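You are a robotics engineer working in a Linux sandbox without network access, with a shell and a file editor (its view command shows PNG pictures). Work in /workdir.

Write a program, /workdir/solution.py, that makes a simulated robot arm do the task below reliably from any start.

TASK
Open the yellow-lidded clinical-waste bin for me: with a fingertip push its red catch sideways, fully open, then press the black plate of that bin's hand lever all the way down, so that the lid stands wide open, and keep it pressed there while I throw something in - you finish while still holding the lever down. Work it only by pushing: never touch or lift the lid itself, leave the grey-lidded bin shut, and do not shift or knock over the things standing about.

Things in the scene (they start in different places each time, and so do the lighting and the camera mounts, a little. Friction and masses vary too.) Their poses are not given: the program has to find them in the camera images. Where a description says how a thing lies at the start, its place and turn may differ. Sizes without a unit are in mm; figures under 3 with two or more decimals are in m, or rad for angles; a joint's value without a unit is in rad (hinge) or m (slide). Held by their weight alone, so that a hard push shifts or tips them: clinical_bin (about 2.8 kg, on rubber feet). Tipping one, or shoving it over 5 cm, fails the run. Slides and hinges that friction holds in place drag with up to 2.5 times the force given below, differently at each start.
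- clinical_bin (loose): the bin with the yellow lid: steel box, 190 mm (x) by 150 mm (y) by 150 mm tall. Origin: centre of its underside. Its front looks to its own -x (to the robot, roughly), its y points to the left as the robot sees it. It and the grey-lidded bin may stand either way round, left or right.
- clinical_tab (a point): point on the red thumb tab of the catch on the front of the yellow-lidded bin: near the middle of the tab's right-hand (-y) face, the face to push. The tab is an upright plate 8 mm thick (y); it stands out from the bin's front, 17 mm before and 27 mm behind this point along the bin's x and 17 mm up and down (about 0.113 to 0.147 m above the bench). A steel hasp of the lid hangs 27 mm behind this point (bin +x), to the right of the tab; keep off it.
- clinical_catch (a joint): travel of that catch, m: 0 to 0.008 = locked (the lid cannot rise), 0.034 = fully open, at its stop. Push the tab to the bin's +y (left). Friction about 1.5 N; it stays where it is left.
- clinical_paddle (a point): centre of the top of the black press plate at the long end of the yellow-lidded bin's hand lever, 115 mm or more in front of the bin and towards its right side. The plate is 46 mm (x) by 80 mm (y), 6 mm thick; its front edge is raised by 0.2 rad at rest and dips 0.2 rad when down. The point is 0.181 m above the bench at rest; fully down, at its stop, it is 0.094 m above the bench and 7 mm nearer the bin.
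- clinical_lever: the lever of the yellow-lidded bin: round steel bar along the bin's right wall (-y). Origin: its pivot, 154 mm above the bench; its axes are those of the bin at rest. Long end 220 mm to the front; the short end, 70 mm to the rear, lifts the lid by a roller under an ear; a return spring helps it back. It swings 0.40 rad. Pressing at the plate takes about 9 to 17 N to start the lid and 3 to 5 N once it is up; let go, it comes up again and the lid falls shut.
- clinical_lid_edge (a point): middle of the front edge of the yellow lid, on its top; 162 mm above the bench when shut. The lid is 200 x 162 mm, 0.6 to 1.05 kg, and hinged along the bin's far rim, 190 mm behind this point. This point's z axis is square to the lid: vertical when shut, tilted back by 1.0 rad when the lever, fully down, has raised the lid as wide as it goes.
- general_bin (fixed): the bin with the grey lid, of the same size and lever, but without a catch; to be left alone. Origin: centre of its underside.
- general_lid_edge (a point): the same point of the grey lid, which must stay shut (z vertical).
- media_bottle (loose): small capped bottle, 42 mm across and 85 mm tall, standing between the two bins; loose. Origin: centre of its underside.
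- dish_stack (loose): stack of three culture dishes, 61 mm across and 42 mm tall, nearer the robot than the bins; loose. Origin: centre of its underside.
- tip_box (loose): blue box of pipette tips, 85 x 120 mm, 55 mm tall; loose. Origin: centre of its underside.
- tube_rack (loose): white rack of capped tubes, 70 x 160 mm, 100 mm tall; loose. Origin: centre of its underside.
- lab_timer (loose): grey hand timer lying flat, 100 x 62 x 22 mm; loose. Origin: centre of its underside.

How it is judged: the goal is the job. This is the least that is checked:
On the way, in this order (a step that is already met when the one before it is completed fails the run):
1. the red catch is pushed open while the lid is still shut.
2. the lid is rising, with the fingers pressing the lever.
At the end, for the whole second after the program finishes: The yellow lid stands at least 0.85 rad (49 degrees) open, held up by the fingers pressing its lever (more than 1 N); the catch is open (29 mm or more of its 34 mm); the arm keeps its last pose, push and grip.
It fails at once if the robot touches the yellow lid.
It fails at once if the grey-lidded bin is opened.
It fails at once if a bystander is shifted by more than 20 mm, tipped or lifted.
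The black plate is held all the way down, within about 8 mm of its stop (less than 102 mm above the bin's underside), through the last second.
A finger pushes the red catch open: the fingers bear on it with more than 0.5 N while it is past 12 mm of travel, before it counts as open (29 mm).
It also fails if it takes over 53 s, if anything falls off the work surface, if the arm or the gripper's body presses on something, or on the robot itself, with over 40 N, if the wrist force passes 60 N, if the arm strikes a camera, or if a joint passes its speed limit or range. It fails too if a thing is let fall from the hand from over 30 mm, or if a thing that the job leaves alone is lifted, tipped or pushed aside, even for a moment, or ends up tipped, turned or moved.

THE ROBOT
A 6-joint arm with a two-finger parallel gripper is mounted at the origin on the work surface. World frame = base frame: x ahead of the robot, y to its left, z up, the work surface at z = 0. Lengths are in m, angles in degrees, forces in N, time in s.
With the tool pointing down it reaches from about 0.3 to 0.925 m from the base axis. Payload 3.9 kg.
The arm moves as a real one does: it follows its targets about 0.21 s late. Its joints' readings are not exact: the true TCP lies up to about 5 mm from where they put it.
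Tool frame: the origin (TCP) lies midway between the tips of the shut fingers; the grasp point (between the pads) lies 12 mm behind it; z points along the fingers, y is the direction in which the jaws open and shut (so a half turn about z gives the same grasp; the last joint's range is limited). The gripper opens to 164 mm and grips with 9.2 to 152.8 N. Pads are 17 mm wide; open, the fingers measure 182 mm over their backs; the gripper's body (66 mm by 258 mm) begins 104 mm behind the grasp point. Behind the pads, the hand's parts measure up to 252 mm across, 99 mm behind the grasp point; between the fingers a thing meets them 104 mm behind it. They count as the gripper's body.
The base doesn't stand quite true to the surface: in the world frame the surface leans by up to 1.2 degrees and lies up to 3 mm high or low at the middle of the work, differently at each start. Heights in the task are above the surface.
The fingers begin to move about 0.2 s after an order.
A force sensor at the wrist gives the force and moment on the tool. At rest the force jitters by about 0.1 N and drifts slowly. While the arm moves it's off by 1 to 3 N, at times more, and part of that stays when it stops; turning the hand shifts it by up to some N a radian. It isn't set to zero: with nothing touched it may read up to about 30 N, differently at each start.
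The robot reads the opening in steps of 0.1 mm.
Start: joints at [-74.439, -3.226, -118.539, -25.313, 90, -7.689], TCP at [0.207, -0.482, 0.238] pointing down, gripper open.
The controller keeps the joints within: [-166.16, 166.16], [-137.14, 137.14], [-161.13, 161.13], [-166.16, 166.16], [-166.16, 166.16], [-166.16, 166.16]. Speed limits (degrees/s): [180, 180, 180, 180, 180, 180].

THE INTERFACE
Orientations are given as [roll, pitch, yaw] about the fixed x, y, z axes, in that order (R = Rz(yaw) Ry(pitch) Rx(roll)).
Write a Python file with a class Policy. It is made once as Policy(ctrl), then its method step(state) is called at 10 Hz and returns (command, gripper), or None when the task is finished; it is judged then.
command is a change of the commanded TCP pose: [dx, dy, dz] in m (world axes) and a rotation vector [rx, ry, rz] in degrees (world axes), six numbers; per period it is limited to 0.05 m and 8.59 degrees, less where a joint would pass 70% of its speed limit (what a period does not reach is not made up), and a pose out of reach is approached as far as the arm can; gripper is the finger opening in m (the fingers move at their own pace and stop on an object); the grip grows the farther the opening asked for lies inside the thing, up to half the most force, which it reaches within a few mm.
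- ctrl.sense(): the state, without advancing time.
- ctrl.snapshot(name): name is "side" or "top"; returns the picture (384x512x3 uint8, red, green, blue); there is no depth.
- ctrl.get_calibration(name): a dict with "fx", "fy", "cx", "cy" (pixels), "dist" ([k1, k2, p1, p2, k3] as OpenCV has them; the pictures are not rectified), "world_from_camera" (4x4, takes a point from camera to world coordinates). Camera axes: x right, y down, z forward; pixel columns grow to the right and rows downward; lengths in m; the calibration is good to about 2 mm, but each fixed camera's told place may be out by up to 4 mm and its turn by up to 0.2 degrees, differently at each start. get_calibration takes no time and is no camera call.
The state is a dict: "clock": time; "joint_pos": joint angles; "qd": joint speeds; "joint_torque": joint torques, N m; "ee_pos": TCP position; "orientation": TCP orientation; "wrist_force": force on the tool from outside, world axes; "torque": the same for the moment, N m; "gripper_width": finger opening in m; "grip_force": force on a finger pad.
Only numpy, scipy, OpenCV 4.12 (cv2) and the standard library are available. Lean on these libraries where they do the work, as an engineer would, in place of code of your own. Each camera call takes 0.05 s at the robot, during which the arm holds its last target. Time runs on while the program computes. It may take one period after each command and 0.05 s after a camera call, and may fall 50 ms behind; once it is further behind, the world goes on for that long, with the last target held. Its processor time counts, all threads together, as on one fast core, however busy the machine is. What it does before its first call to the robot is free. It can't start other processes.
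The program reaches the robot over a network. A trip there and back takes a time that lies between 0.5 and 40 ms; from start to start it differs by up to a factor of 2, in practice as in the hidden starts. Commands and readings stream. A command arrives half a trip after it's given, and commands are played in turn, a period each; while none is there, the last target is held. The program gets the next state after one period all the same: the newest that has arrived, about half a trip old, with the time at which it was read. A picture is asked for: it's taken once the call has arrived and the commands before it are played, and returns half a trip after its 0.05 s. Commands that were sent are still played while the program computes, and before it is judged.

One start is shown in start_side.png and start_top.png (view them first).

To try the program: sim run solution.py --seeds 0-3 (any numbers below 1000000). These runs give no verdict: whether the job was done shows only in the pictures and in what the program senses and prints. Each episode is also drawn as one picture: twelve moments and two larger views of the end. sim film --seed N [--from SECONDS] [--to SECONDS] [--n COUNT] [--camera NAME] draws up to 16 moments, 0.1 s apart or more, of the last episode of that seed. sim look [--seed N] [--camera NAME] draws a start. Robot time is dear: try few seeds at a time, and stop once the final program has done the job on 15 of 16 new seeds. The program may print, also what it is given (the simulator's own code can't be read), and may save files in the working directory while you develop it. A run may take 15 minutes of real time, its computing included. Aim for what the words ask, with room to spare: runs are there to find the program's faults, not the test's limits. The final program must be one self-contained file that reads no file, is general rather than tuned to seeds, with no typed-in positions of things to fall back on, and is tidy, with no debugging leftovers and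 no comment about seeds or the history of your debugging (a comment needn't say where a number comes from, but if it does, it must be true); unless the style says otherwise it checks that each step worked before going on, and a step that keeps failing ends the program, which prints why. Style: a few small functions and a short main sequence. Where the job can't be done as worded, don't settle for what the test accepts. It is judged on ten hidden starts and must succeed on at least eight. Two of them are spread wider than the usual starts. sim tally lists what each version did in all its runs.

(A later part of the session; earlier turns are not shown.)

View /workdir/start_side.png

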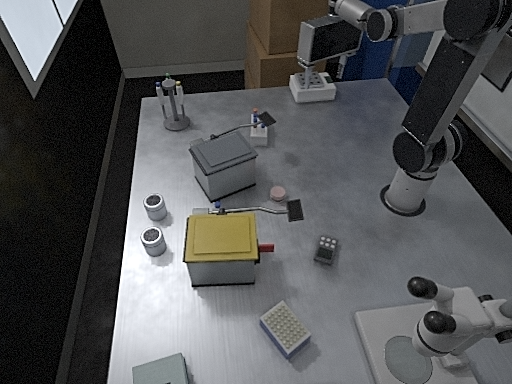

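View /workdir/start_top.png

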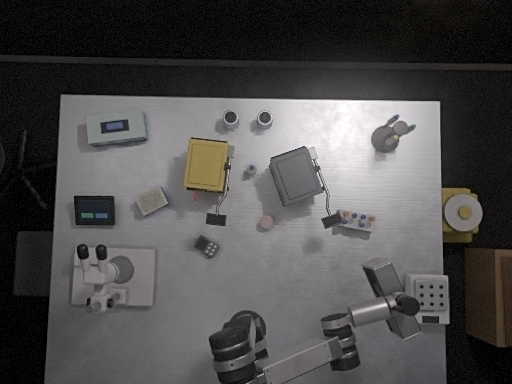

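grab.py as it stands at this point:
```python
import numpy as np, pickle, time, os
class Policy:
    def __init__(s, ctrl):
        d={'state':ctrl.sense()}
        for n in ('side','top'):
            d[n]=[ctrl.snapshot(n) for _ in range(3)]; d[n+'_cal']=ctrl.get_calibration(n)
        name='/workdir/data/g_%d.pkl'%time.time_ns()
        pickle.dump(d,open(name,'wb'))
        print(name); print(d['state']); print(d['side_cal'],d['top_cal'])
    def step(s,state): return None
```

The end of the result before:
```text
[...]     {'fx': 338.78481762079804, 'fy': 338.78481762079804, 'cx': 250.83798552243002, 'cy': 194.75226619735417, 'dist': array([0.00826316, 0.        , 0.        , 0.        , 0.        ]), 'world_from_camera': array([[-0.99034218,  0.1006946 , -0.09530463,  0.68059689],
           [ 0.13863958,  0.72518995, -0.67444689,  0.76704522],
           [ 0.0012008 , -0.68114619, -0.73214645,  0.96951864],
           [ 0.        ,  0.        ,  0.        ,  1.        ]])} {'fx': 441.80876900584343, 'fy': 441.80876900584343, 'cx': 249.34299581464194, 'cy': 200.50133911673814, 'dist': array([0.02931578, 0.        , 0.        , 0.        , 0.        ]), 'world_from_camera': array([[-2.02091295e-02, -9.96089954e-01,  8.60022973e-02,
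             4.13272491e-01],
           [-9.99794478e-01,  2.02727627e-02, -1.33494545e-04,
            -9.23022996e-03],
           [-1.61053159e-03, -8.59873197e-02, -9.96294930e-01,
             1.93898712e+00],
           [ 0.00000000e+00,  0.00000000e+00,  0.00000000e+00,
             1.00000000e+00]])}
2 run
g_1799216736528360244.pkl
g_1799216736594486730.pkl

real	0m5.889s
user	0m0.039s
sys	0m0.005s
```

```bash
cd /workdir; sim run grab.py --seeds 2-23 | grep -E "^seed|pkl" | paste - - ; ls pics
```

```text
seed 2: ran (1.8 s)	    /workdir/data/g_1799216747998400921.pkl
seed 3: ran (1.72 s)	    /workdir/data/g_1799216747492028581.pkl
seed 4: ran (1.83 s)	    /workdir/data/g_1799216749202312009.pkl
seed 5: ran (1.77 s)	    /workdir/data/g_1799216748835400721.pkl
seed 6: ran (1.77 s)	    /workdir/data/g_1799216755545970331.pkl
seed 7: ran (1.82 s)	    /workdir/data/g_1799216755738911109.pkl
seed 8: ran (1.72 s)	    /workdir/data/g_1799216757655138265.pkl
seed 9: ran (1.82 s)	    /workdir/data/g_1799216757002189344.pkl
seed 10: ran (1.81 s)	    /workdir/data/g_1799216761421828130.pkl
seed 11: ran (1.74 s)	    /workdir/data/g_1799216762753074141.pkl
seed 12: ran (1.82 s)	    /workdir/data/g_1799216763844242356.pkl
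seed 13: ran (1.72 s)	    /workdir/data/g_1799216763674964516.pkl
seed 14: ran (1.82 s)	    /workdir/data/g_1799216768052134815.pkl
seed 15: ran (1.73 s)	    /workdir/data/g_1799216769325584069.pkl
seed 16: ran (1.72 s)	    /workdir/data/g_1799216769761600083.pkl
seed 17: ran (1.73 s)	    /workdir/data/g_1799216770015685848.pkl
seed 18: ran (1.8 s)	    /workdir/data/g_1799216775193647350.pkl
seed 19: ran (1.82 s)	    /workdir/data/g_1799216775795467894.pkl
seed 20: ran (1.77 s)	    /workdir/data/g_1799216775962368274.pkl
seed 21: ran (1.77 s)	    /workdir/data/g_1799216777858079151.pkl
seed 22: ran (1.75 s)	    /workdir/data/g_1799216780849135643.pkl
seed 23: ran (1.76 s)	    /workdir/data/g_1799216781224011770.pkl
look_1.png
look_2.png
look_3.png
look_4.png
```

```bash
cd /workdir/data; i=0; for f in 6736528360244 6736594486730 6747998400921 6747492028581 6749202312009 6748835400721 6755545970331 6755738911109 6757655138265 6757002189344 6761421828130 6762753074141 6763844242356 6763674964516 6768052134815 6769325584069 6769761600083 6770015685848 6775193647350 6775795467894 6775962368274 6777858079151 6780849135643 6781224011770; do mv g_179921$f.pkl s$i.pkl; i=$((i+1)); done; cd ..
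cat > mont.py <<'E'
import pickle,cv2,numpy as np
for n,(x0,x1,y0,y1) in (('side',(110,400,70,360)),('top',(130,400,90,300))):
  for h in range(2):
    ims=[]
    for i in range(12*h,12*h+12):
        d=pickle.load(open(f'data/s{i}.pkl','rb'))
        im=np.mean(d[n],0).astype(np.uint8)[y0:y1,x0:x1,::-1]
        im=cv2.resize(im,None,fx=1.6,fy=1.6,interpolation=cv2.INTER_CUBIC)
        cv2.putText(im,str(i),(5,20),0,.7,(0,255,0),2); ims.append(im)
    cv2.imwrite(f'm_{n}{h}.png',np.vstack([np.hstack(ims[k:k+4]) for k in (0,4,8)]))
E
python3 mont.py
```

View /workdir/m_side0.png

View /workdir/m_top0.png

View /workdir/m_side1.png

View /workdir/m_top1.png

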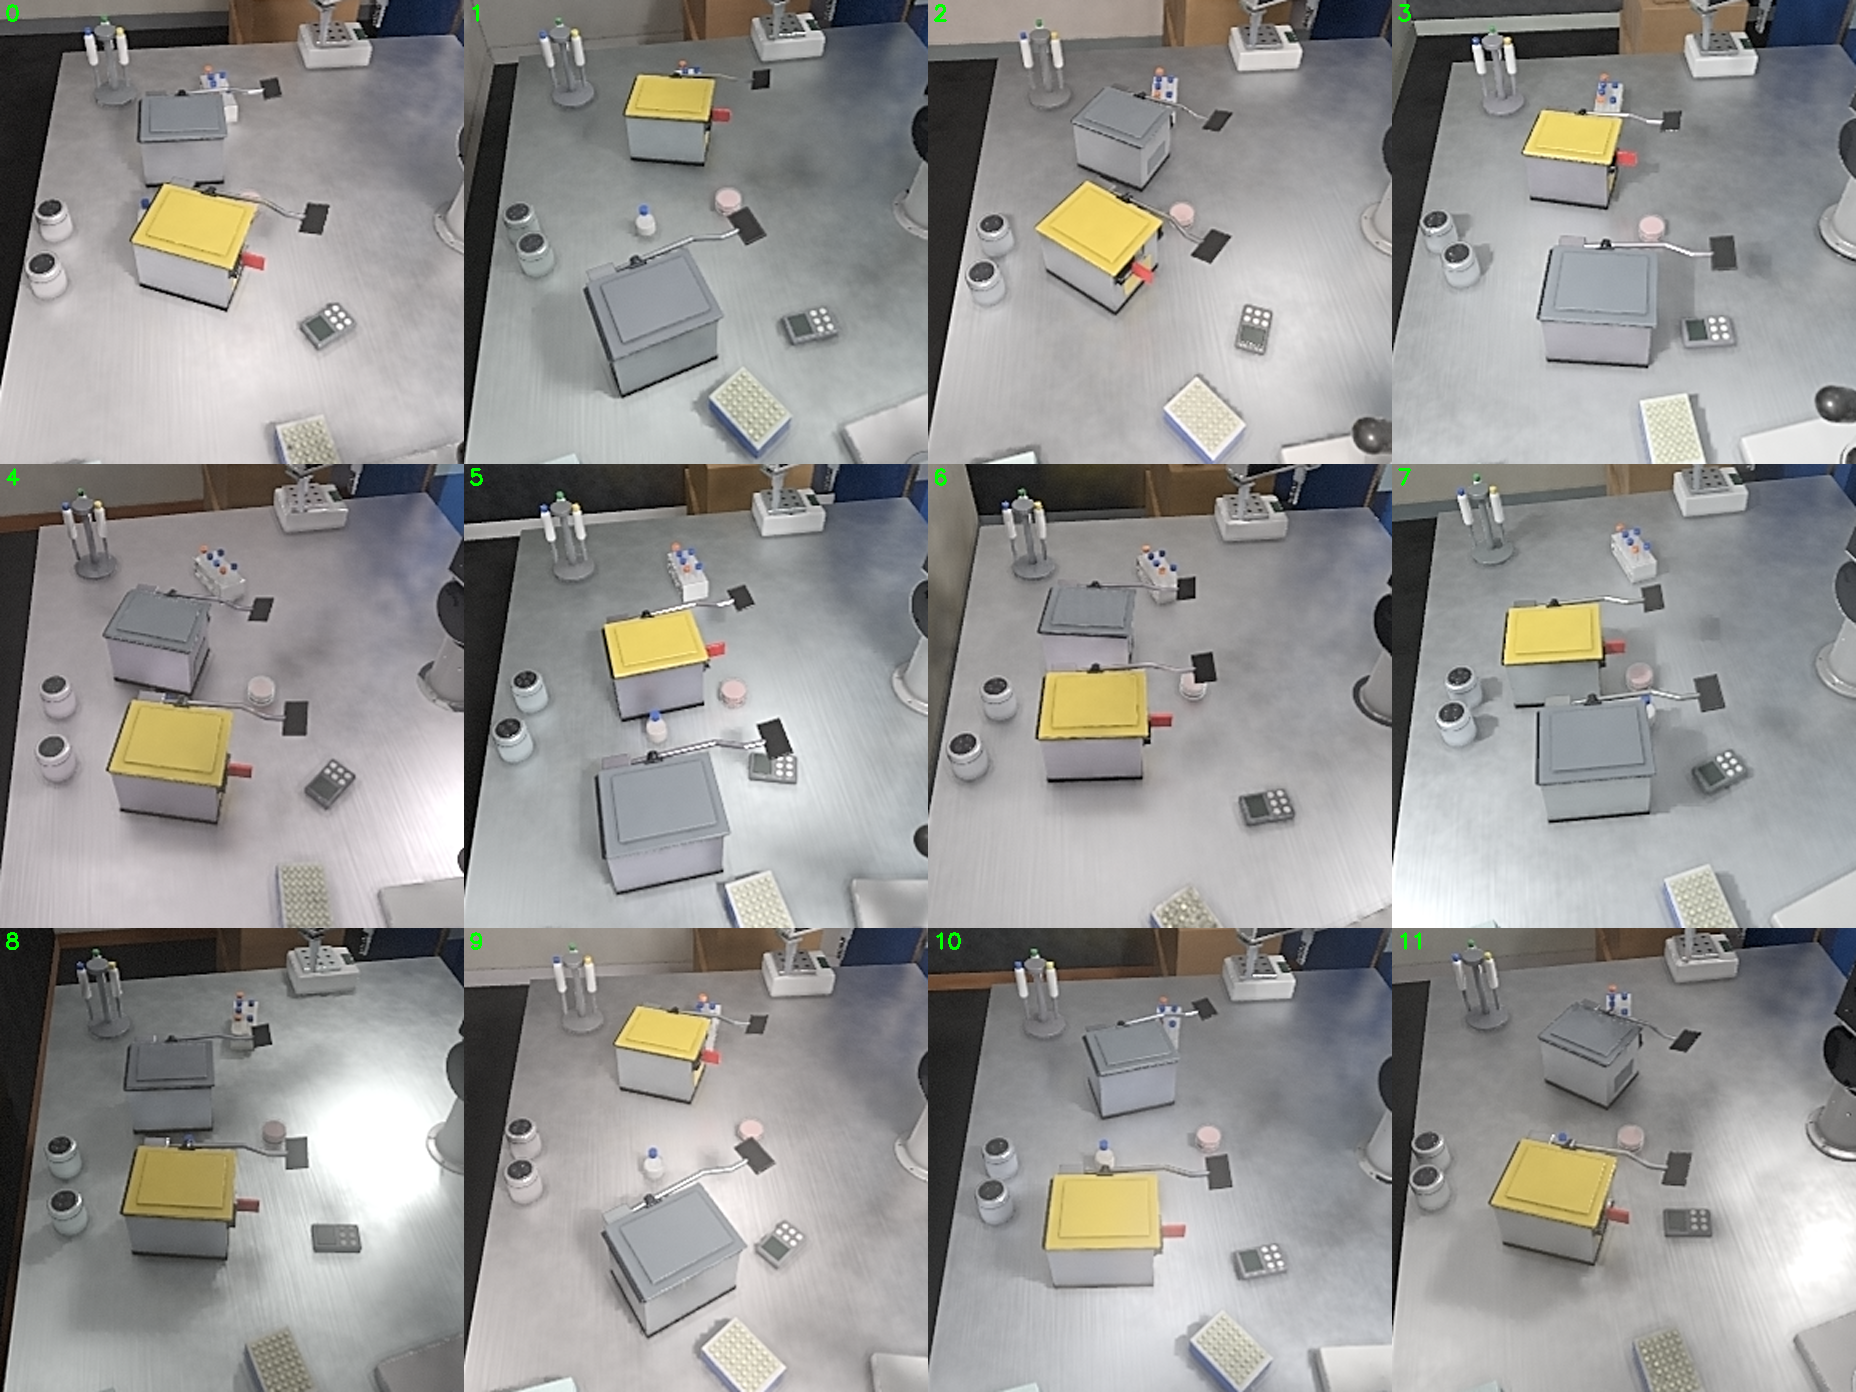

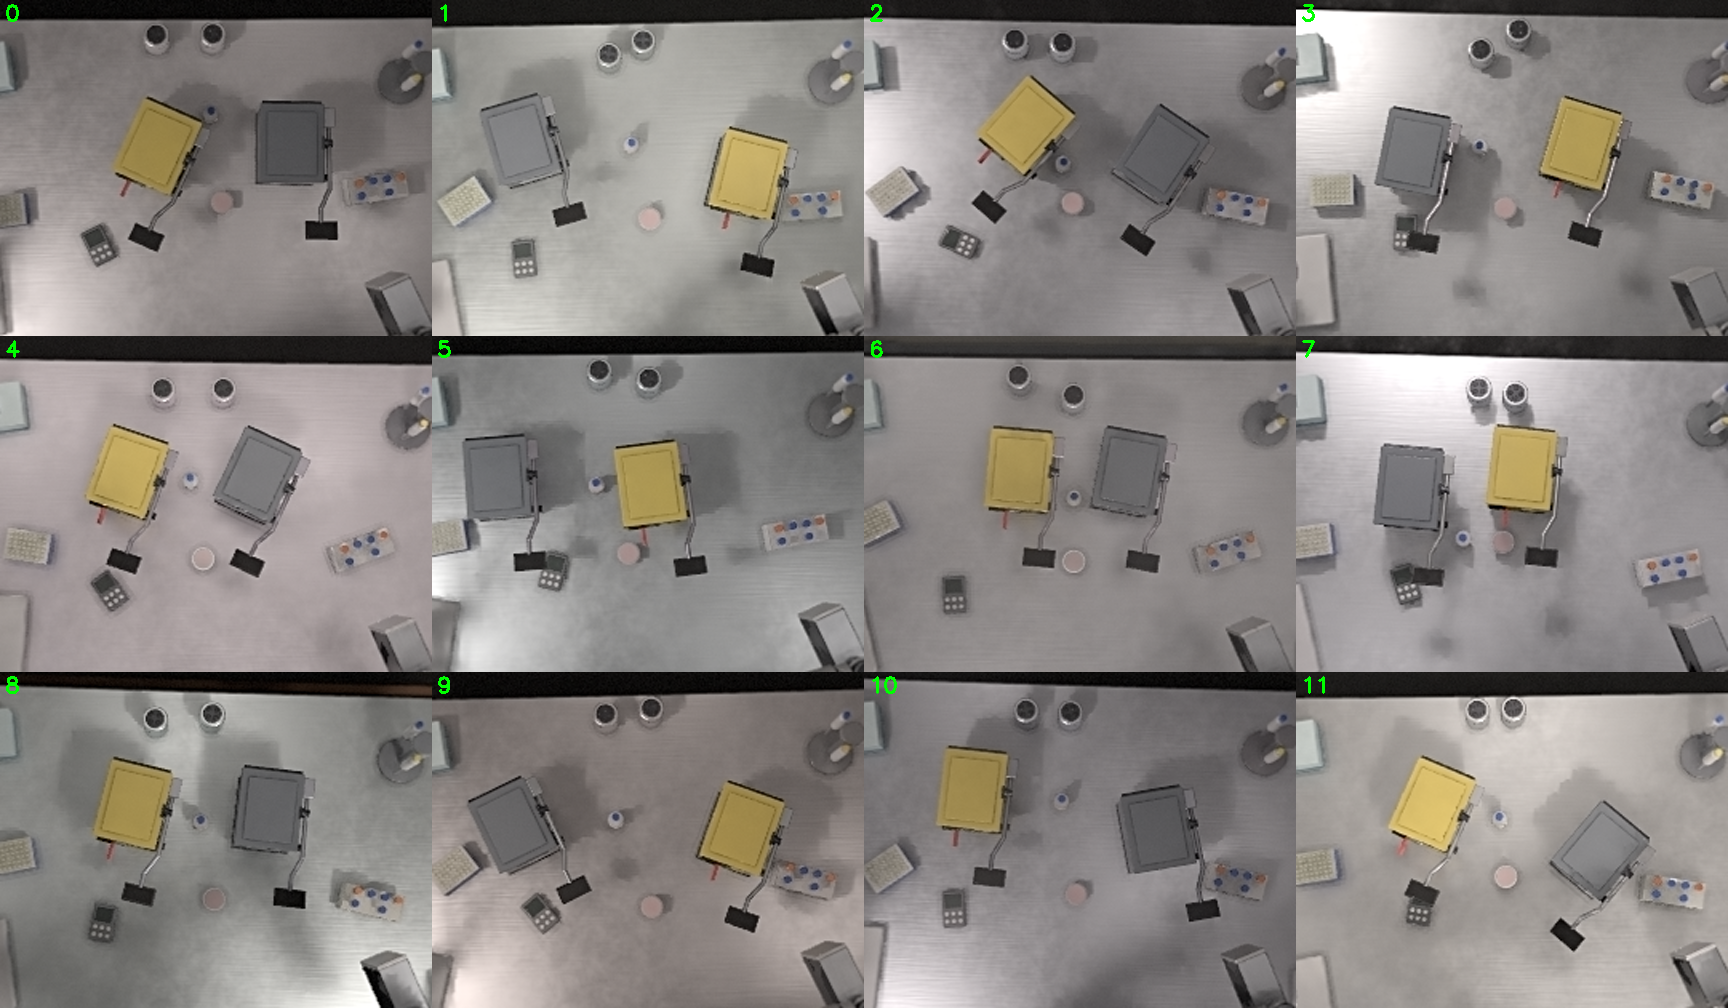

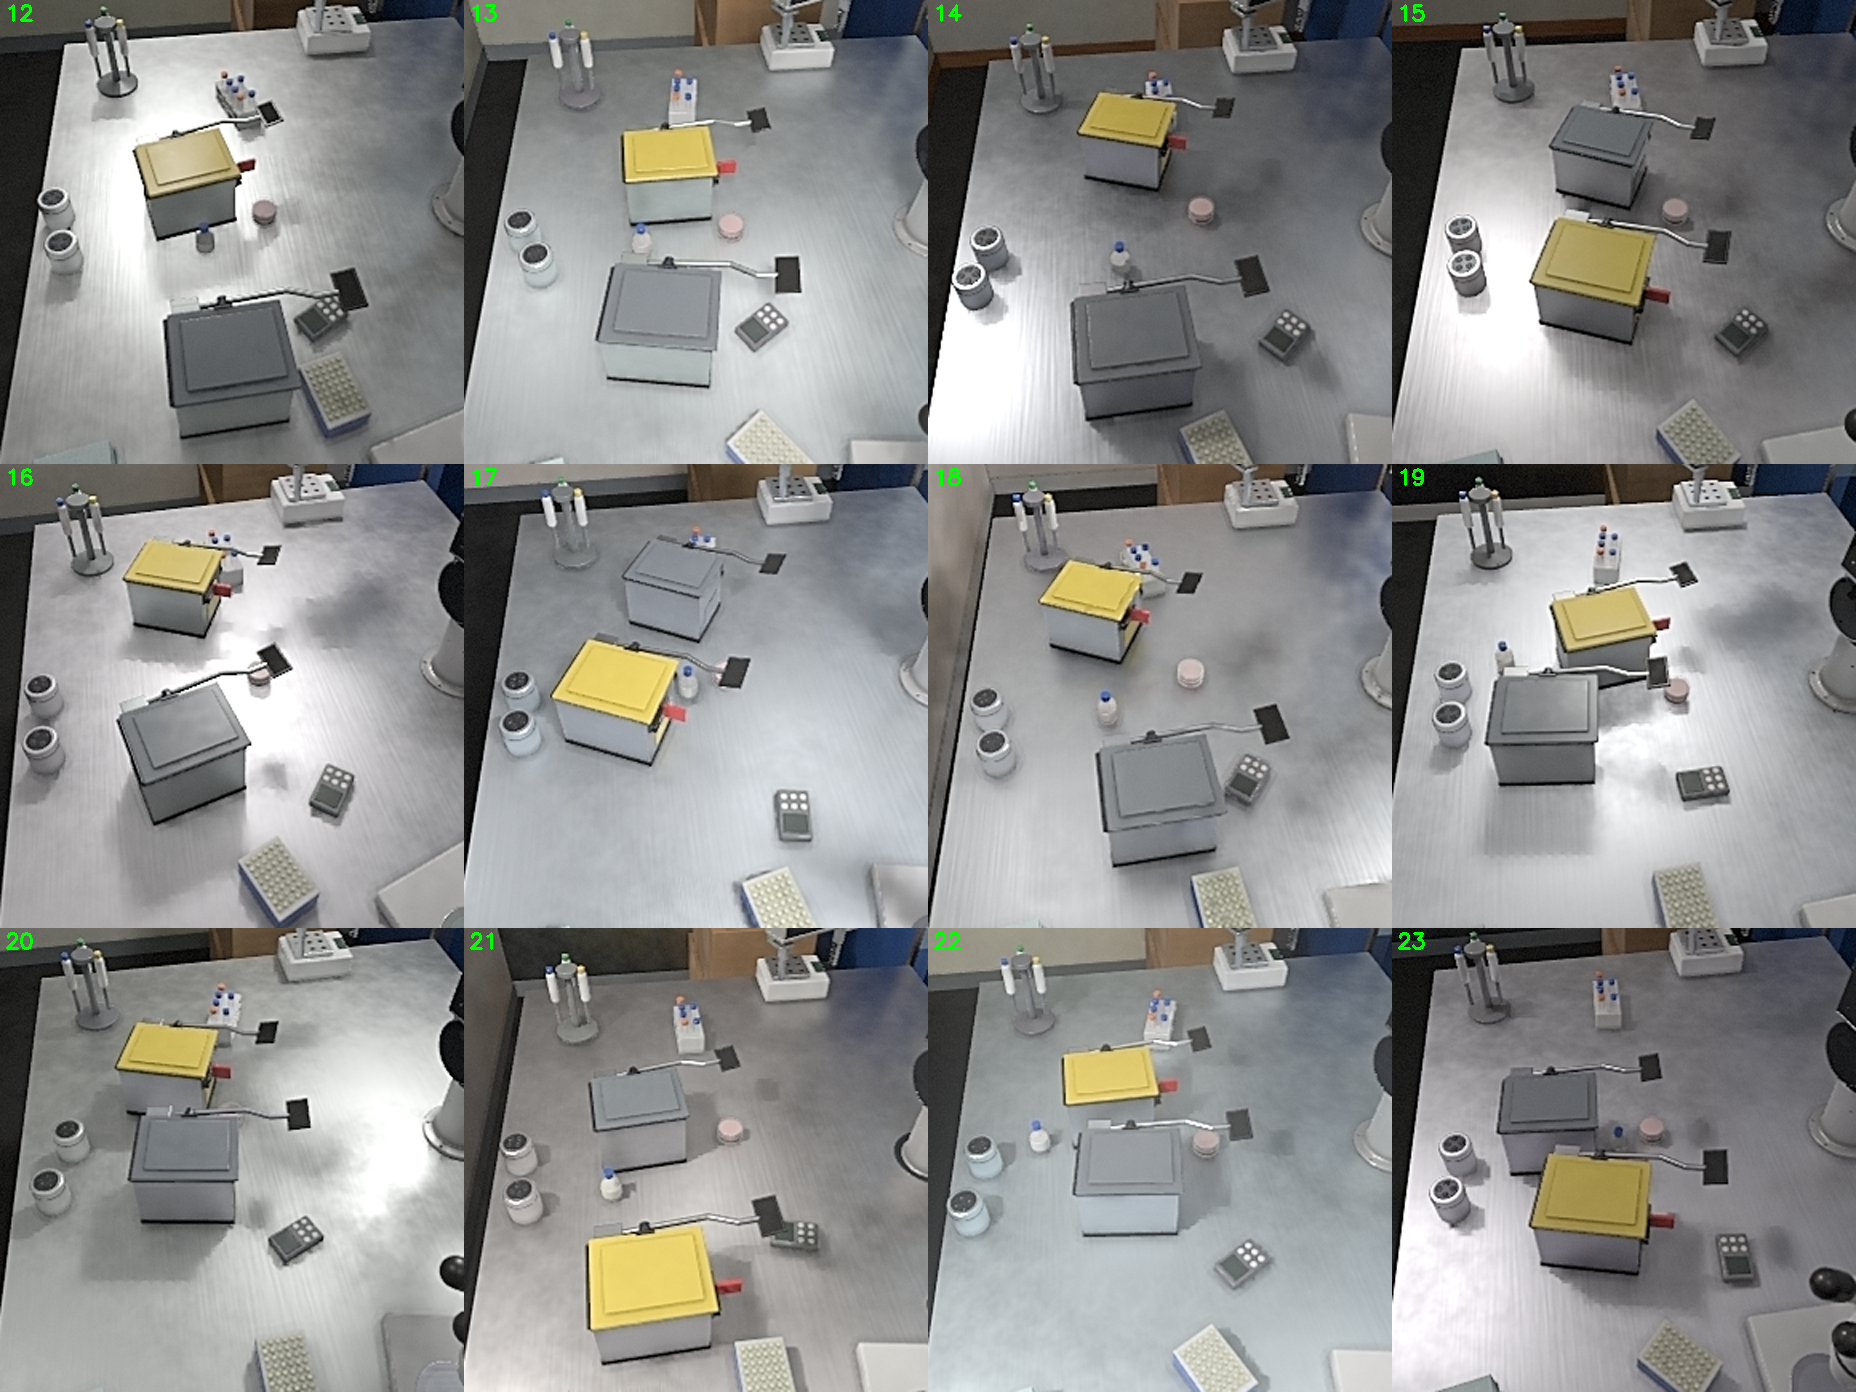

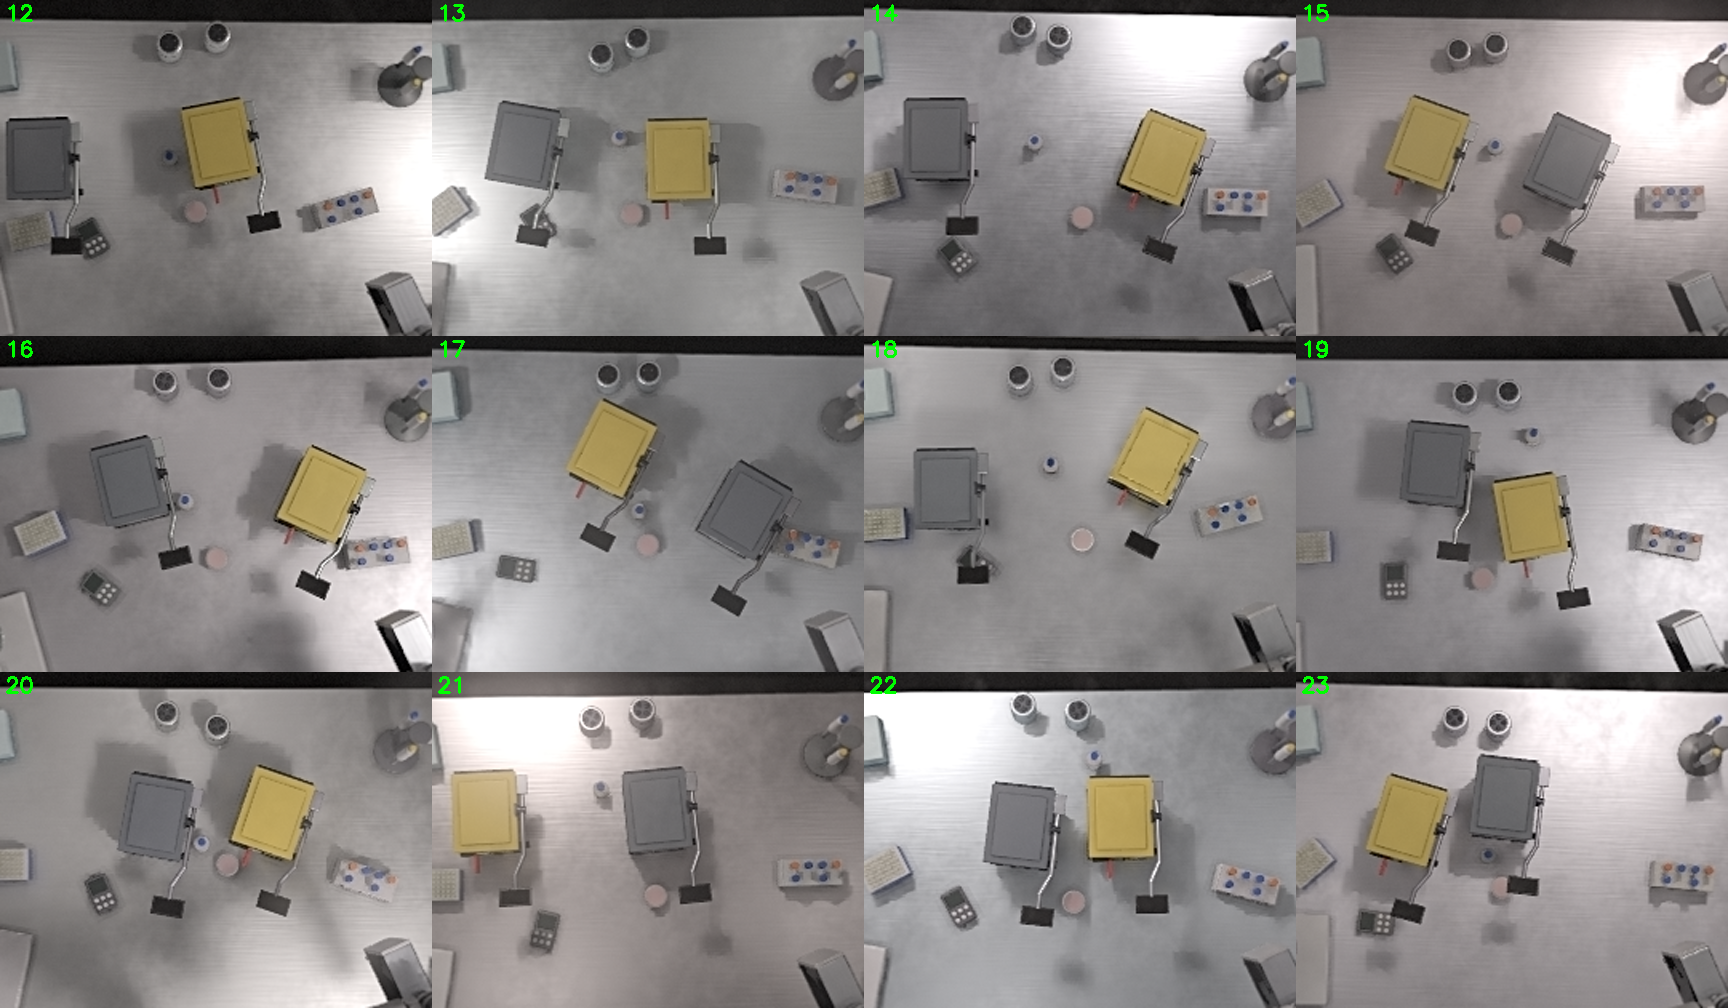

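```bash
cd /workdir; cat > zoom.py <<'E'
import pickle,cv2,numpy as np
rows=[]
for i in (2,21,14):
    d=pickle.load(open(f'data/s{i}.pkl','rb')); r=[]
    for n,h,k in (('side',60,4),('top',40,6)):
        im=np.mean(d[n],0).astype(np.uint8)
        hsv=cv2.cvtColor(im,cv2.COLOR_RGB2HSV)
        m=cv2.inRange(hsv,(18,90,90),(35,255,255))
        if n=='top': m[:,430:]=0
        c,l,st,ce=cv2.connectedComponentsWithStats(m); j=1+np.argmax(st[1:,4]); x,y=ce[j].astype(int)
        if n=='side': x+=25
        else: y+=14
        w=int(h*1.5); hh=int(h*1.1)
        r.append(cv2.resize(im[y-hh:y+hh,x-w:x+w,::-1],(900,660),interpolation=cv2.INTER_CUBIC))
    rows.append(np.hstack(r))
cv2.imwrite('z.png',np.vstack(rows))
print(np.std(np.array(d['top'],float),0).mean())
E
python3 zoom.py
```

View /workdir/z.png

```text
1.695638613793606
```

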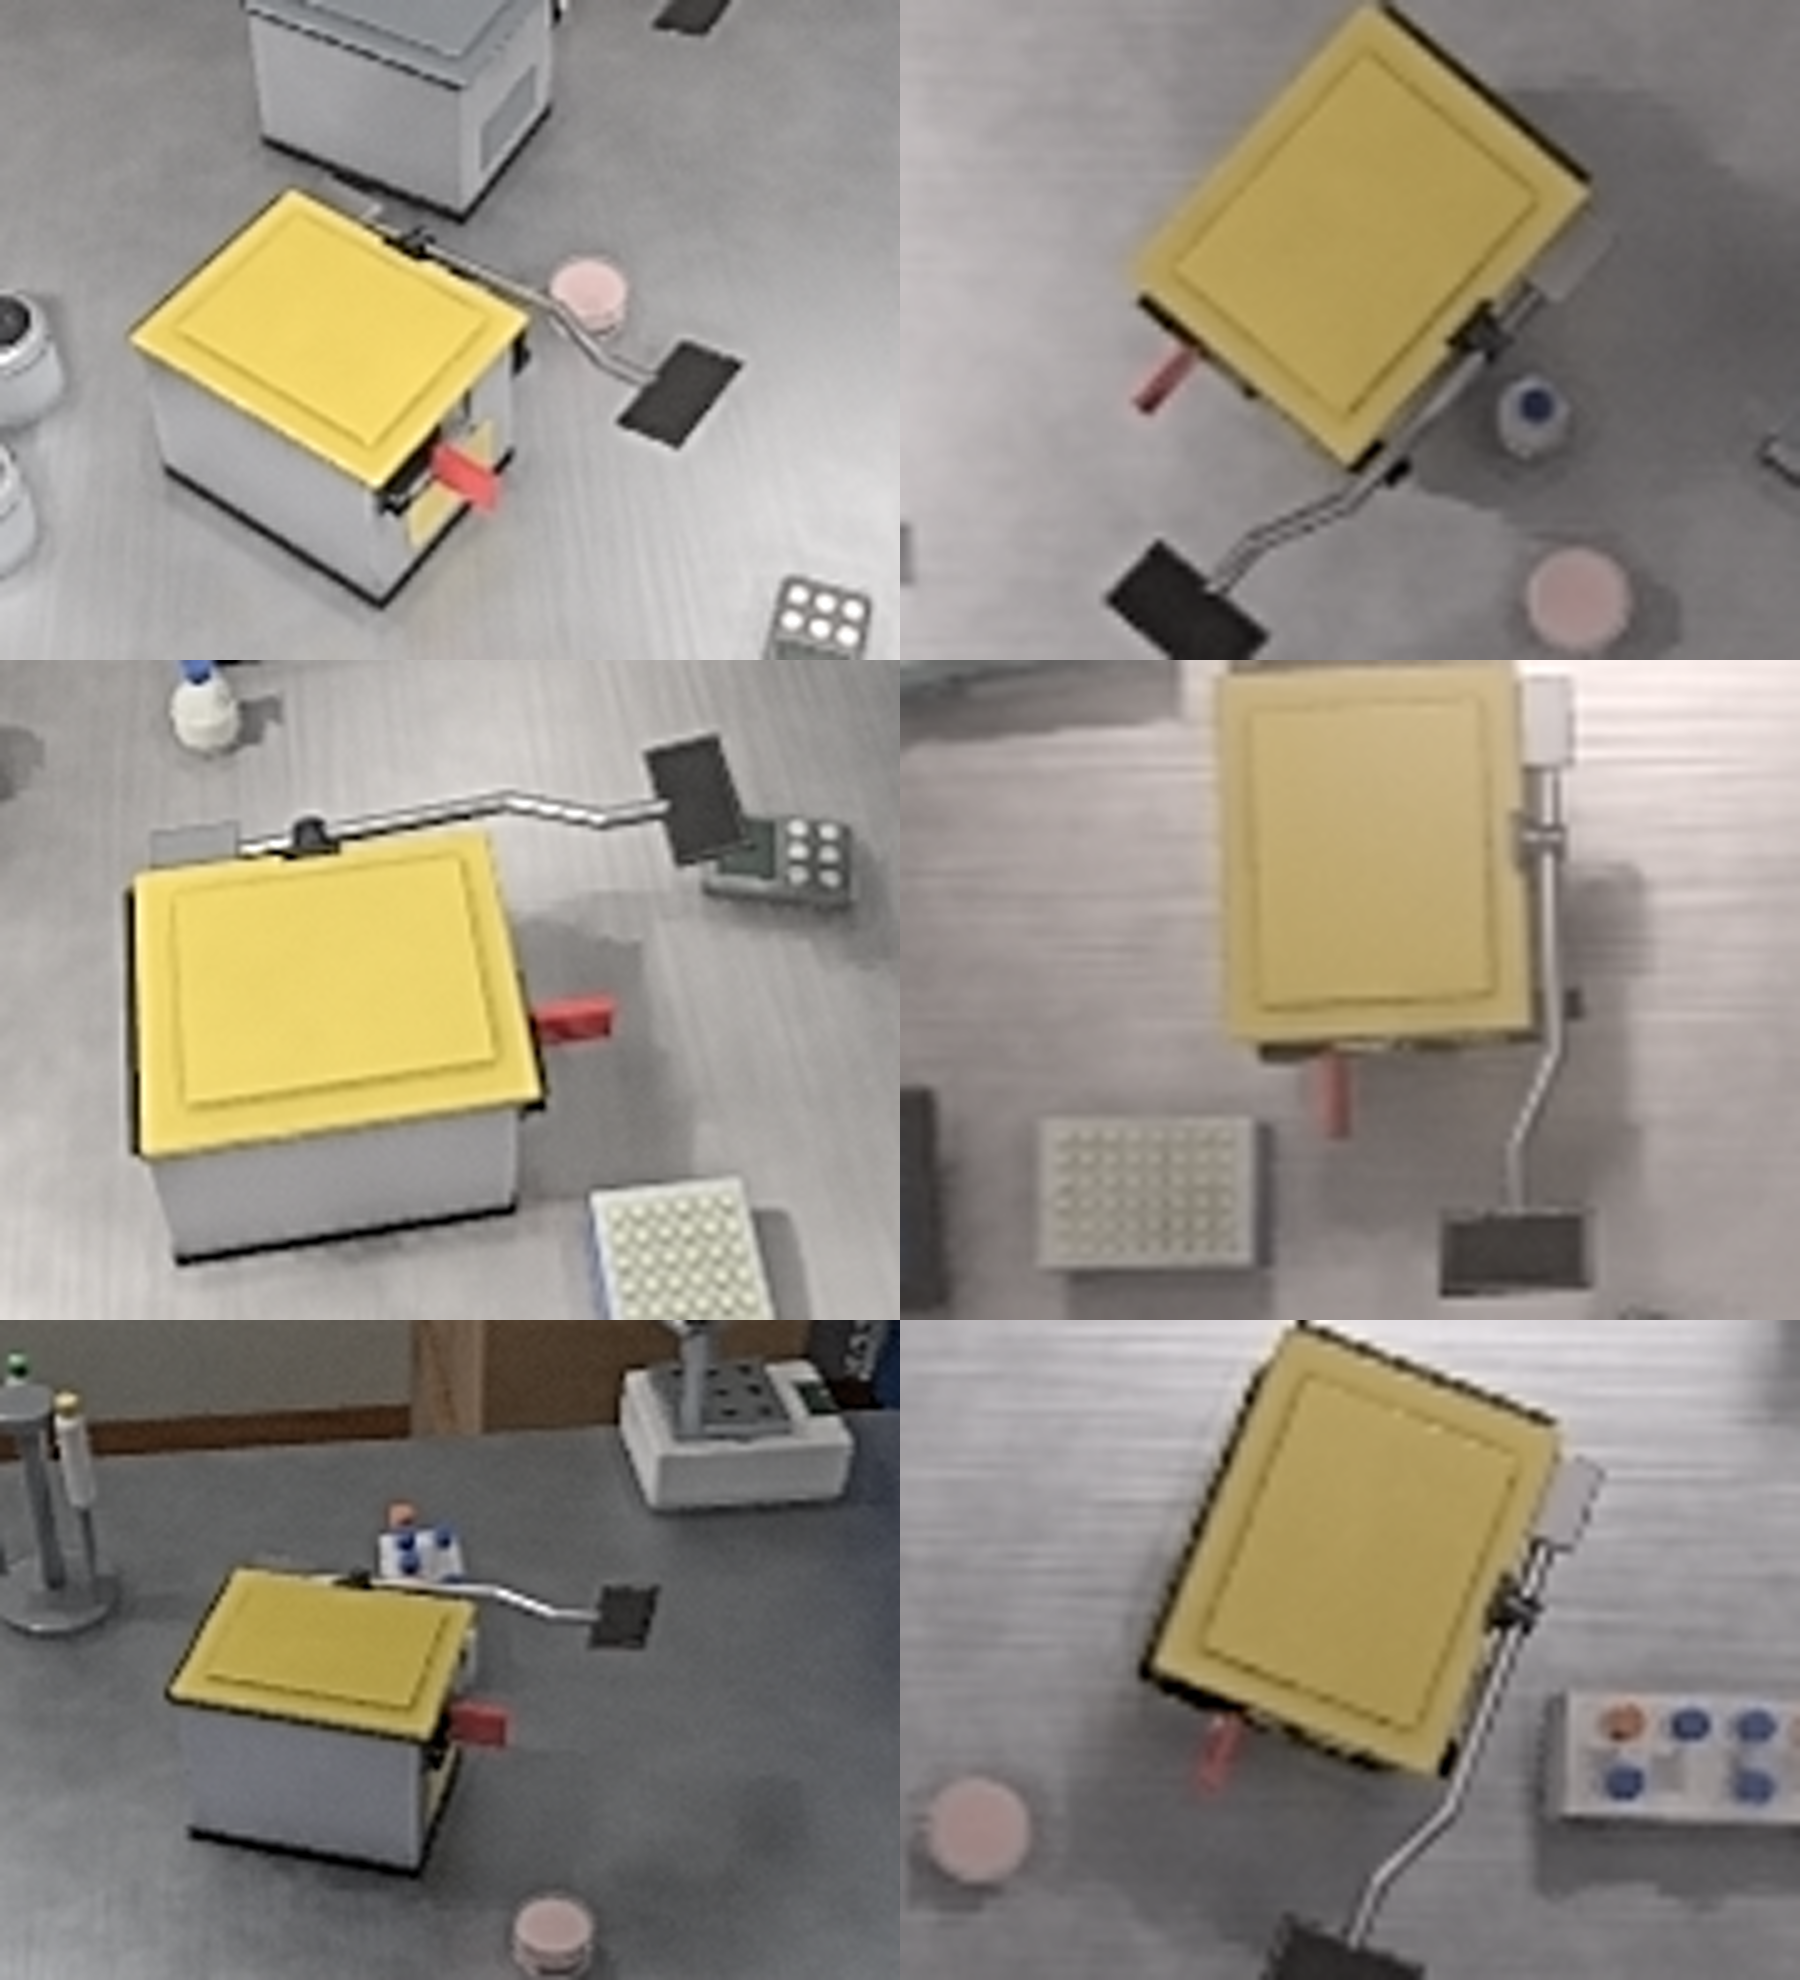

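```bash
cd /workdir; cat > vis.py <<'E'
import pickle,cv2,numpy as np,time
from scipy.optimize import least_squares
from scipy.spatial.transform import Rotation as Ro
class Cam:
    def __init__(s,c):
        s.K=np.array([[c['fx'],0,c['cx']],[0,c['fy'],c['cy']],[0,0,1]]);s.d=np.array(c['dist']);T=np.array(c['world_from_camera']);s.R=T[:3,:3];s.o=T[:3,3]
    def proj(s,P):
        return cv2.projectPoints((np.reshape(P,(-1,3))-s.o)@s.R,np.zeros(3),np.zeros(3),s.K,s.d)[0][:,0]
    def rays(s,px):
        u=cv2.undistortPoints(np.reshape(px,(-1,1,2)).astype(float),s.K,s.d)[:,0]
        return np.c_[u,np.ones(len(u))]@s.R.T
    def plane(s,px,z):
        r=s.rays(px);return s.o+r*((z-s.o[2])/r[:,2:])
def yellow(im):
    r,g,b=cv2.split(im);return (np.minimum(r,g)-b)
def outline(cam,im):
    y=yellow(im); m=(y>35)&(y>0.2*im.max(2))
    m=cv2.morphologyEx(m.astype(np.uint8),cv2.MORPH_OPEN,np.ones((5,5)))
    n,l,st,ce=cv2.connectedComponentsWithStats(m);best=None
    for j in range(1,n):
        c=max(cv2.findContours((l==j).astype(np.uint8),0,1)[0],key=len)[:,0]
        P=cam.plane(c,.162); (cx,cy),wh,a=cv2.minAreaRect(P[:,:2].astype(np.float32))
        e=abs(max(wh)-.2)+abs(min(wh)-.162)+abs(np.sqrt(cv2.contourArea(P[:,:2].astype(np.float32)))-.18)
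        if best is None or e<best[0]: best=(e,j,cx,cy,np.radians(a+(0 if wh[0]>wh[1] else 90)))
    blob=(l==best[1]).astype(np.uint8); lev=np.median(y[blob>0])
    x0,y0,w,h=st[best[1],:4]; x0-=4;y0-=4;w+=8;h+=8
    yy=cv2.resize((y*cv2.dilate(blob,np.ones((5,5))))[y0:y0+h,x0:x0+w],None,fx=4,fy=4)
    c=max(cv2.findContours((yy>lev/2).astype(np.uint8),0,1)[0],key=len)[::4,0]
    return (c+.5)/4-.5+(x0,y0),best
def rz(a): return Ro.from_euler('z',a).as_matrix()
def rectfit(P,p0):
    def f(p):
        q=(P-[p[0],p[1],0])@rz(p[2]); return np.maximum(abs(q[:,0])-p[3]/2,abs(q[:,1])-p[4]/2)
    return least_squares(f,[*p0,.2,.162],loss='cauchy',f_scale=.001).x
def tri(cams,pxs):
    A=0;b=0
    for c,p in zip(cams,pxs):
        r=c.rays(p)[0];r/=np.linalg.norm(r);M=np.eye(3)-np.outer(r,r);A=A+M;b=b+M@c.o
    return np.linalg.solve(A,b)
def cen(cam,w,P,rad):
    u=cam.proj(P)[0]; r=rad*cam.K[0,0]/np.linalg.norm(P-cam.o)
    Y,X=np.mgrid[:384,:512]; m=(X-u[0])**2+(Y-u[1])**2<r*r
    ww=w*m; ww=ww>0.5*ww.max()
    n,l,st,ce=cv2.connectedComponentsWithStats(ww.astype(np.uint8));return ce[1+np.argmax(st[1:,4])]
if __name__=='__main__':
  np.set_printoptions(precision=1,suppress=True,linewidth=200)
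  rows=[]
  for i in range(24):
    d=pickle.load(open(f'data/s{i}.pkl','rb'));cams=[];ims=[];fs=[]
    for n in('top','side'):
        c=Cam(d[n+'_cal']);im=np.mean(d[n],0).astype(np.float32);o,b=outline(c,im);cams.append(c);ims.append(im)
        yaw=(b[4]+np.pi/2)%np.pi-np.pi/2
        fs.append(rectfit(c.plane(o,.162),[b[2],b[3],yaw]))
    C=tri(cams,[c.proj([f[0],f[1],.162]) for c,f in zip(cams,fs)]);R=rz((fs[0][2]+fs[1][2])/2)
    B=C-[0,0,.162]
    tab=[cen(c,im[...,0]-im[...,1],B+R@[-.125,.02,.13],.04) for c,im in zip(cams,ims)]
    pl=[cen(c,np.maximum(0,cv2.medianBlur(im.max(2).astype(np.uint8),51)-cv2.medianBlur(im.max(2),3)),B+R@[-.23,-.07,.181],.06) for c,im in zip(cams,ims)]
    t=(tri(cams,tab)-B)@R;p=(tri(cams,pl)-B)@R
    print(i,C*1e3,np.degrees([fs[0][2],fs[1][2]]),'d',(fs[0]-fs[1])[:2]*1e3,'size',fs[0][3:]*1e3,fs[1][3:]*1e3,'tab',t*1e3,'pl',p*1e3);rows.append([*t,*p])
  print(np.median(rows,0)*1e3,np.std(rows,0)*1e3)
E
python3 vis.py
```

```text
0 [643.4  62.  164. ] [-24.2 -23.9] d [5.2 0.7] size [199.6 160.3] [199.4 161.6] tab [-123.8   32.1  137.2] pl [-217.4  -69.3  181.4]
1 [ 571.5 -324.   165.6] [-15.3 -14.5] d [-3.7  5.5] size [200.5 162.1] [198.5 166.1] tab [-127.2   23.5  136.5] pl [-216.5  -68.3  183.6]
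2 [704.4  54.7 155.2] [-40.2 -39.9] d [ 0.  -6.1] size [199.7 160.2] [200.  160.9] tab [-122.7   28.6  131.8] pl [-218.3  -71.2  180.2]
3 [ 637.  -234.7  157.4] [-15.7 -16.9] d [ 0.7 -5.5] size [200.2 160. ] [201.8 162.6] tab [-126.3   21.7  129.7] pl [-219.   -74.1  176.4]
4 [678.9 160.4 154.6] [-18.1 -17.2] d [-3.9 -5.3] size [199.1 158.9] [197.9 160.6] tab [-126.5   28.6  140.9] pl [-219.1  -68.4  182. ]
5 [631.  -90.4 156.5] [6.4 6.6] d [-3.2 -4.8] size [198.7 158.8] [197.6 159.2] tab [-127.5   32.4  136.3] pl [-217.4  -70.9  180.3]
6 [685.4  65.5 155.4] [-4.2 -4.1] d [-2.3 -5.6] size [200.1 160.4] [199.1 162. ] tab [-122.8   24.9  138.7] pl [-219.4  -69.8  182.5]
7 [680.7 -86.7 157.6] [-4.6 -4.8] d [-3.  -3.7] size [201.  159.4] [199.4 161.3] tab [-124.3   27.2  138.4] pl [-219.3  -72.2  177. ]
8 [675.7 122.8 162.8] [-12.1 -11.7] d [0.9 0.5] size [199.8 160.4] [197.9 161.4] tab [-126.3   28.6  140.1] pl [-217.9  -69.   180.8]
9 [ 619.8 -319.8  151.8] [-21.5 -20.6] d [  0.4 -12.5] size [199.9 161.8] [198.2 166.9] tab [-126.    26.4  135.5] pl [-218.5  -68.5  185. ]
10 [694.7 189.3 155. ] [-4.8 -4.2] d [ 0.  -5.8] size [199.1 159.6] [199.3 161.5] tab [-127.7   33.2  142.8] pl [-218.2  -69.7  183.4]
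11 [684.6 138.2 156.1] [-23.5 -23.7] d [-10.   -2.8] size [200.3 160.9] [200.2 162.2] tab [-127.1   29.1  136. ] pl [-224.2  -72.7  172.8]
12 [622.1 -80.  190.3] [ 11.1 -79.1] d [58.9 12.9] size [199.8 160.6] [167.7  76. ] tab [-121.7   -9.2  151.7] pl [-222.   -82.9  124.9]
13 [ 606.3 -152.4  161.4] [0.8 1.3] d [ 5.1 -1.8] size [199.6 160.5] [199.2 163.2] tab [-121.8   31.9  137.2] pl [-217.4  -69.4  183.3]
14 [ 601.  -291.   164.4] [-20.4 -20.7] d [-4.5  3.9] size [199.9 160.8] [200.6 164.6] tab [-126.7   26.7  134. ] pl [-218.5  -72.2  175.8]
15 [636.7 154.4 159.7] [-19.1 -18.7] d [ 1.  -2.2] size [200.5 161.4] [198.2 160.2] tab [-128.8   33.7  140.2] pl [-219.1  -69.3  177.4]
16 [ 620.3 -337.6  164.5] [-26.6 -25.9] d [-5.9  4.9] size [201.6 161.6] [204.4 168.6] tab [-126.2   29.   133.7] pl [-218.2  -70.8  180.1]
17 [719.1  36.5 169.8] [-25.1 -25.3] d [-6.6  8.2] size [199.9 160.9] [201.5 161.3] tab [-117.2   22.6  131.7] pl [-215.8  -70.3  177.4]
18 [ 694.9 -249.6  158.7] [-25.4 -26.1] d [-0.5 -3.6] size [200.6 159. ] [201.9 161.6] tab [-126.4   23.7  132.1] pl [-218.1  -71.1  177. ]
19 [ 565.3 -132.8  163.4] [9.5 8.9] d [-3.5  2.3] size [198.2 159.1] [197.2 161.6] tab [-119.7   30.4  137. ] pl [-218.1  -71.2  175.4]
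20 [ 647.1 -240.   162.5] [-18.9 -19.6] d [-5.   1.7] size [201.7 161.7] [203.4 165.8] tab [-126.7   25.6  133.3] pl [-218.5  -71.2  175.7]
21 [677.6 321.  164.3] [1.2 2.4] d [4.8 0.8] size [197.9 161.7] [197.4 160.9] tab [-124.9   29.6  145.2] pl [-218.5  -66.8  178.2]
22 [ 642.6 -165.5  157.9] [0.  1.1] d [-0.1 -4.5] size [198.6 160. ] [199.3 165.7] tab [-129.6   28.3  137.7] pl [-219.6  -70.5  181.7]
23 [617.2 190.6 159.8] [-15.  -14.8] d [ 2.8 -2.4] size [199.1 159.1] [198.  161.1] tab [-128.8   28.6  138. ] pl [-219.2  -68.9  179.9]
[-126.3   28.6  137.1 -218.5  -70.4  180. ] [ 2.9  8.1  4.7  1.6  3.  11.3]
```

```bash
cd /workdir; cat > rect.py <<'E'
from vis import *
acc=[];acc2=[];tiles=[]
for i in range(24):
    d=pickle.load(open(f'data/s{i}.pkl','rb'))
    c=Cam(d['top_cal']);im=np.mean(d['top'],0).astype(np.float32);o,b=outline(c,im)
    f=rectfit(c.plane(o,.162),[b[2],b[3],(b[4]+np.pi/2)%np.pi-np.pi/2])
    X,Y=np.meshgrid(np.arange(120,-270,-.5),np.arange(130,-140,-.5),indexing='ij')
    out=[]
    for z in (.14,.181):
        P=np.c_[X.ravel()/1e3,Y.ravel()/1e3,np.full(X.size,z)]@rz(f[2]).T+[f[0],f[1],0]
        u=c.proj(P).reshape(*X.shape,2).astype(np.float32)
        out.append(cv2.remap(im,u[...,0],u[...,1],cv2.INTER_CUBIC))
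    acc.append(np.hstack(out))
    red=out[0][...,0]-out[0][...,1]; m=(X<-112)&(X>-160)&(Y>5)&(Y<50); w=np.maximum(red*m-.5*(red*m).max(),0)
    print(i,round((w*Y).sum()/w.sum(),1),X[w>0].min(),round((red*m).max()))
a=np.mean(acc,0)
for k in (0,540):
  for x in range(100,-270,-50): cv2.line(a,(k,(120-x)*2),(k+540,(120-x)*2),(0,255,0),1);cv2.putText(a,str(x),(k,(120-x)*2),0,.4,(0,0,255))
  for y in range(100,-140,-50): cv2.line(a,(k+(130-y)*2,0),(k+(130-y)*2,780),(0,255,0),1);cv2.putText(a,str(y),(k+(130-y)*2,12),0,.4,(0,0,255))
cv2.imwrite('z.png',a[...,::-1].clip(0,255).astype(np.uint8))
d=pickle.load(open(f'data/s12.pkl','rb'));im=np.mean(d['side'],0).astype(np.float32);print(yellow(im)[148:190:3,190:265:4].astype(int))
E
python3 rect.py
```

View /workdir/z.png

```text
0 32.1 -151.5 35
1 23.4 -150.0 42
2 29.3 -150.0 42
3 23.8 -149.0 40
4 27.9 -148.0 50
5 31.4 -148.5 36
6 25.1 -151.0 35
7 28.0 -150.5 41
8 27.7 -149.0 37
9 26.2 -150.5 42
10 32.2 -149.0 35
11 28.6 -150.5 61
12 30.2 -150.5 30
13 31.7 -149.5 29
14 27.8 -150.0 42
15 33.1 -151.5 36
16 29.2 -149.5 39
17 25.6 -149.0 33
18 25.0 -149.0 39
19 31.4 -149.5 28
20 27.4 -150.5 46
21 28.4 -148.5 38
22 26.4 -150.0 43
23 27.4 -151.5 41
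[[ 1  1  0  0  0  0  0  0  0  0  0  0  7  0  0  0  1  1  1]
 [ 1  0  0  0  0  0  0 -1  0  8 15 19 26 35 34  5  1  1  1]
 [ 1  0  0  0  0  0  6  5 12 28 37 40 45 50 50  0  0  0  1]
 [ 1  0  0  0  0 22 29 28 33 38 40 43 46 50 54 28  1  1  1]
 [ 0  0 26 32 33 35 36 35 36 37 39 42 44 48 55 42  0  0  0]
 [ 0 20 45 44 37 34 34 34 35 37 39 41 43 47 54 51  0  1  1]
 [ 0 16 46 44 38 36 33 32 35 35 37 40 42 47 54 54 27  1  1]
 [ 0  9 42 44 39 36 33 32 33 34 36 40 43 48 53 55 40  0  0]
 [ 0  0 36 44 40 35 33 32 32 33 36 39 43 47 52 56 48 20  2]
 [ 0  0 28 43 39 36 33 31 32 34 36 38 41 45 49 52 50 37  4]
 [ 0  0 19 41 39 35 33 31 31 34 37 38 40 44 47 48 48 40  0]
 [ 0  0  0 39 39 35 32 32 32 35 37 37 39 41 40 36 28 16  0]
 [ 0  0  5 35 38 37 33 31 32 34 36 34 30 23 15  7  2  0  0]
 [ 0  0  0 29 36 35 33 31 30 27 21 13  6  0 -2 -2 -2  0  1]]
```

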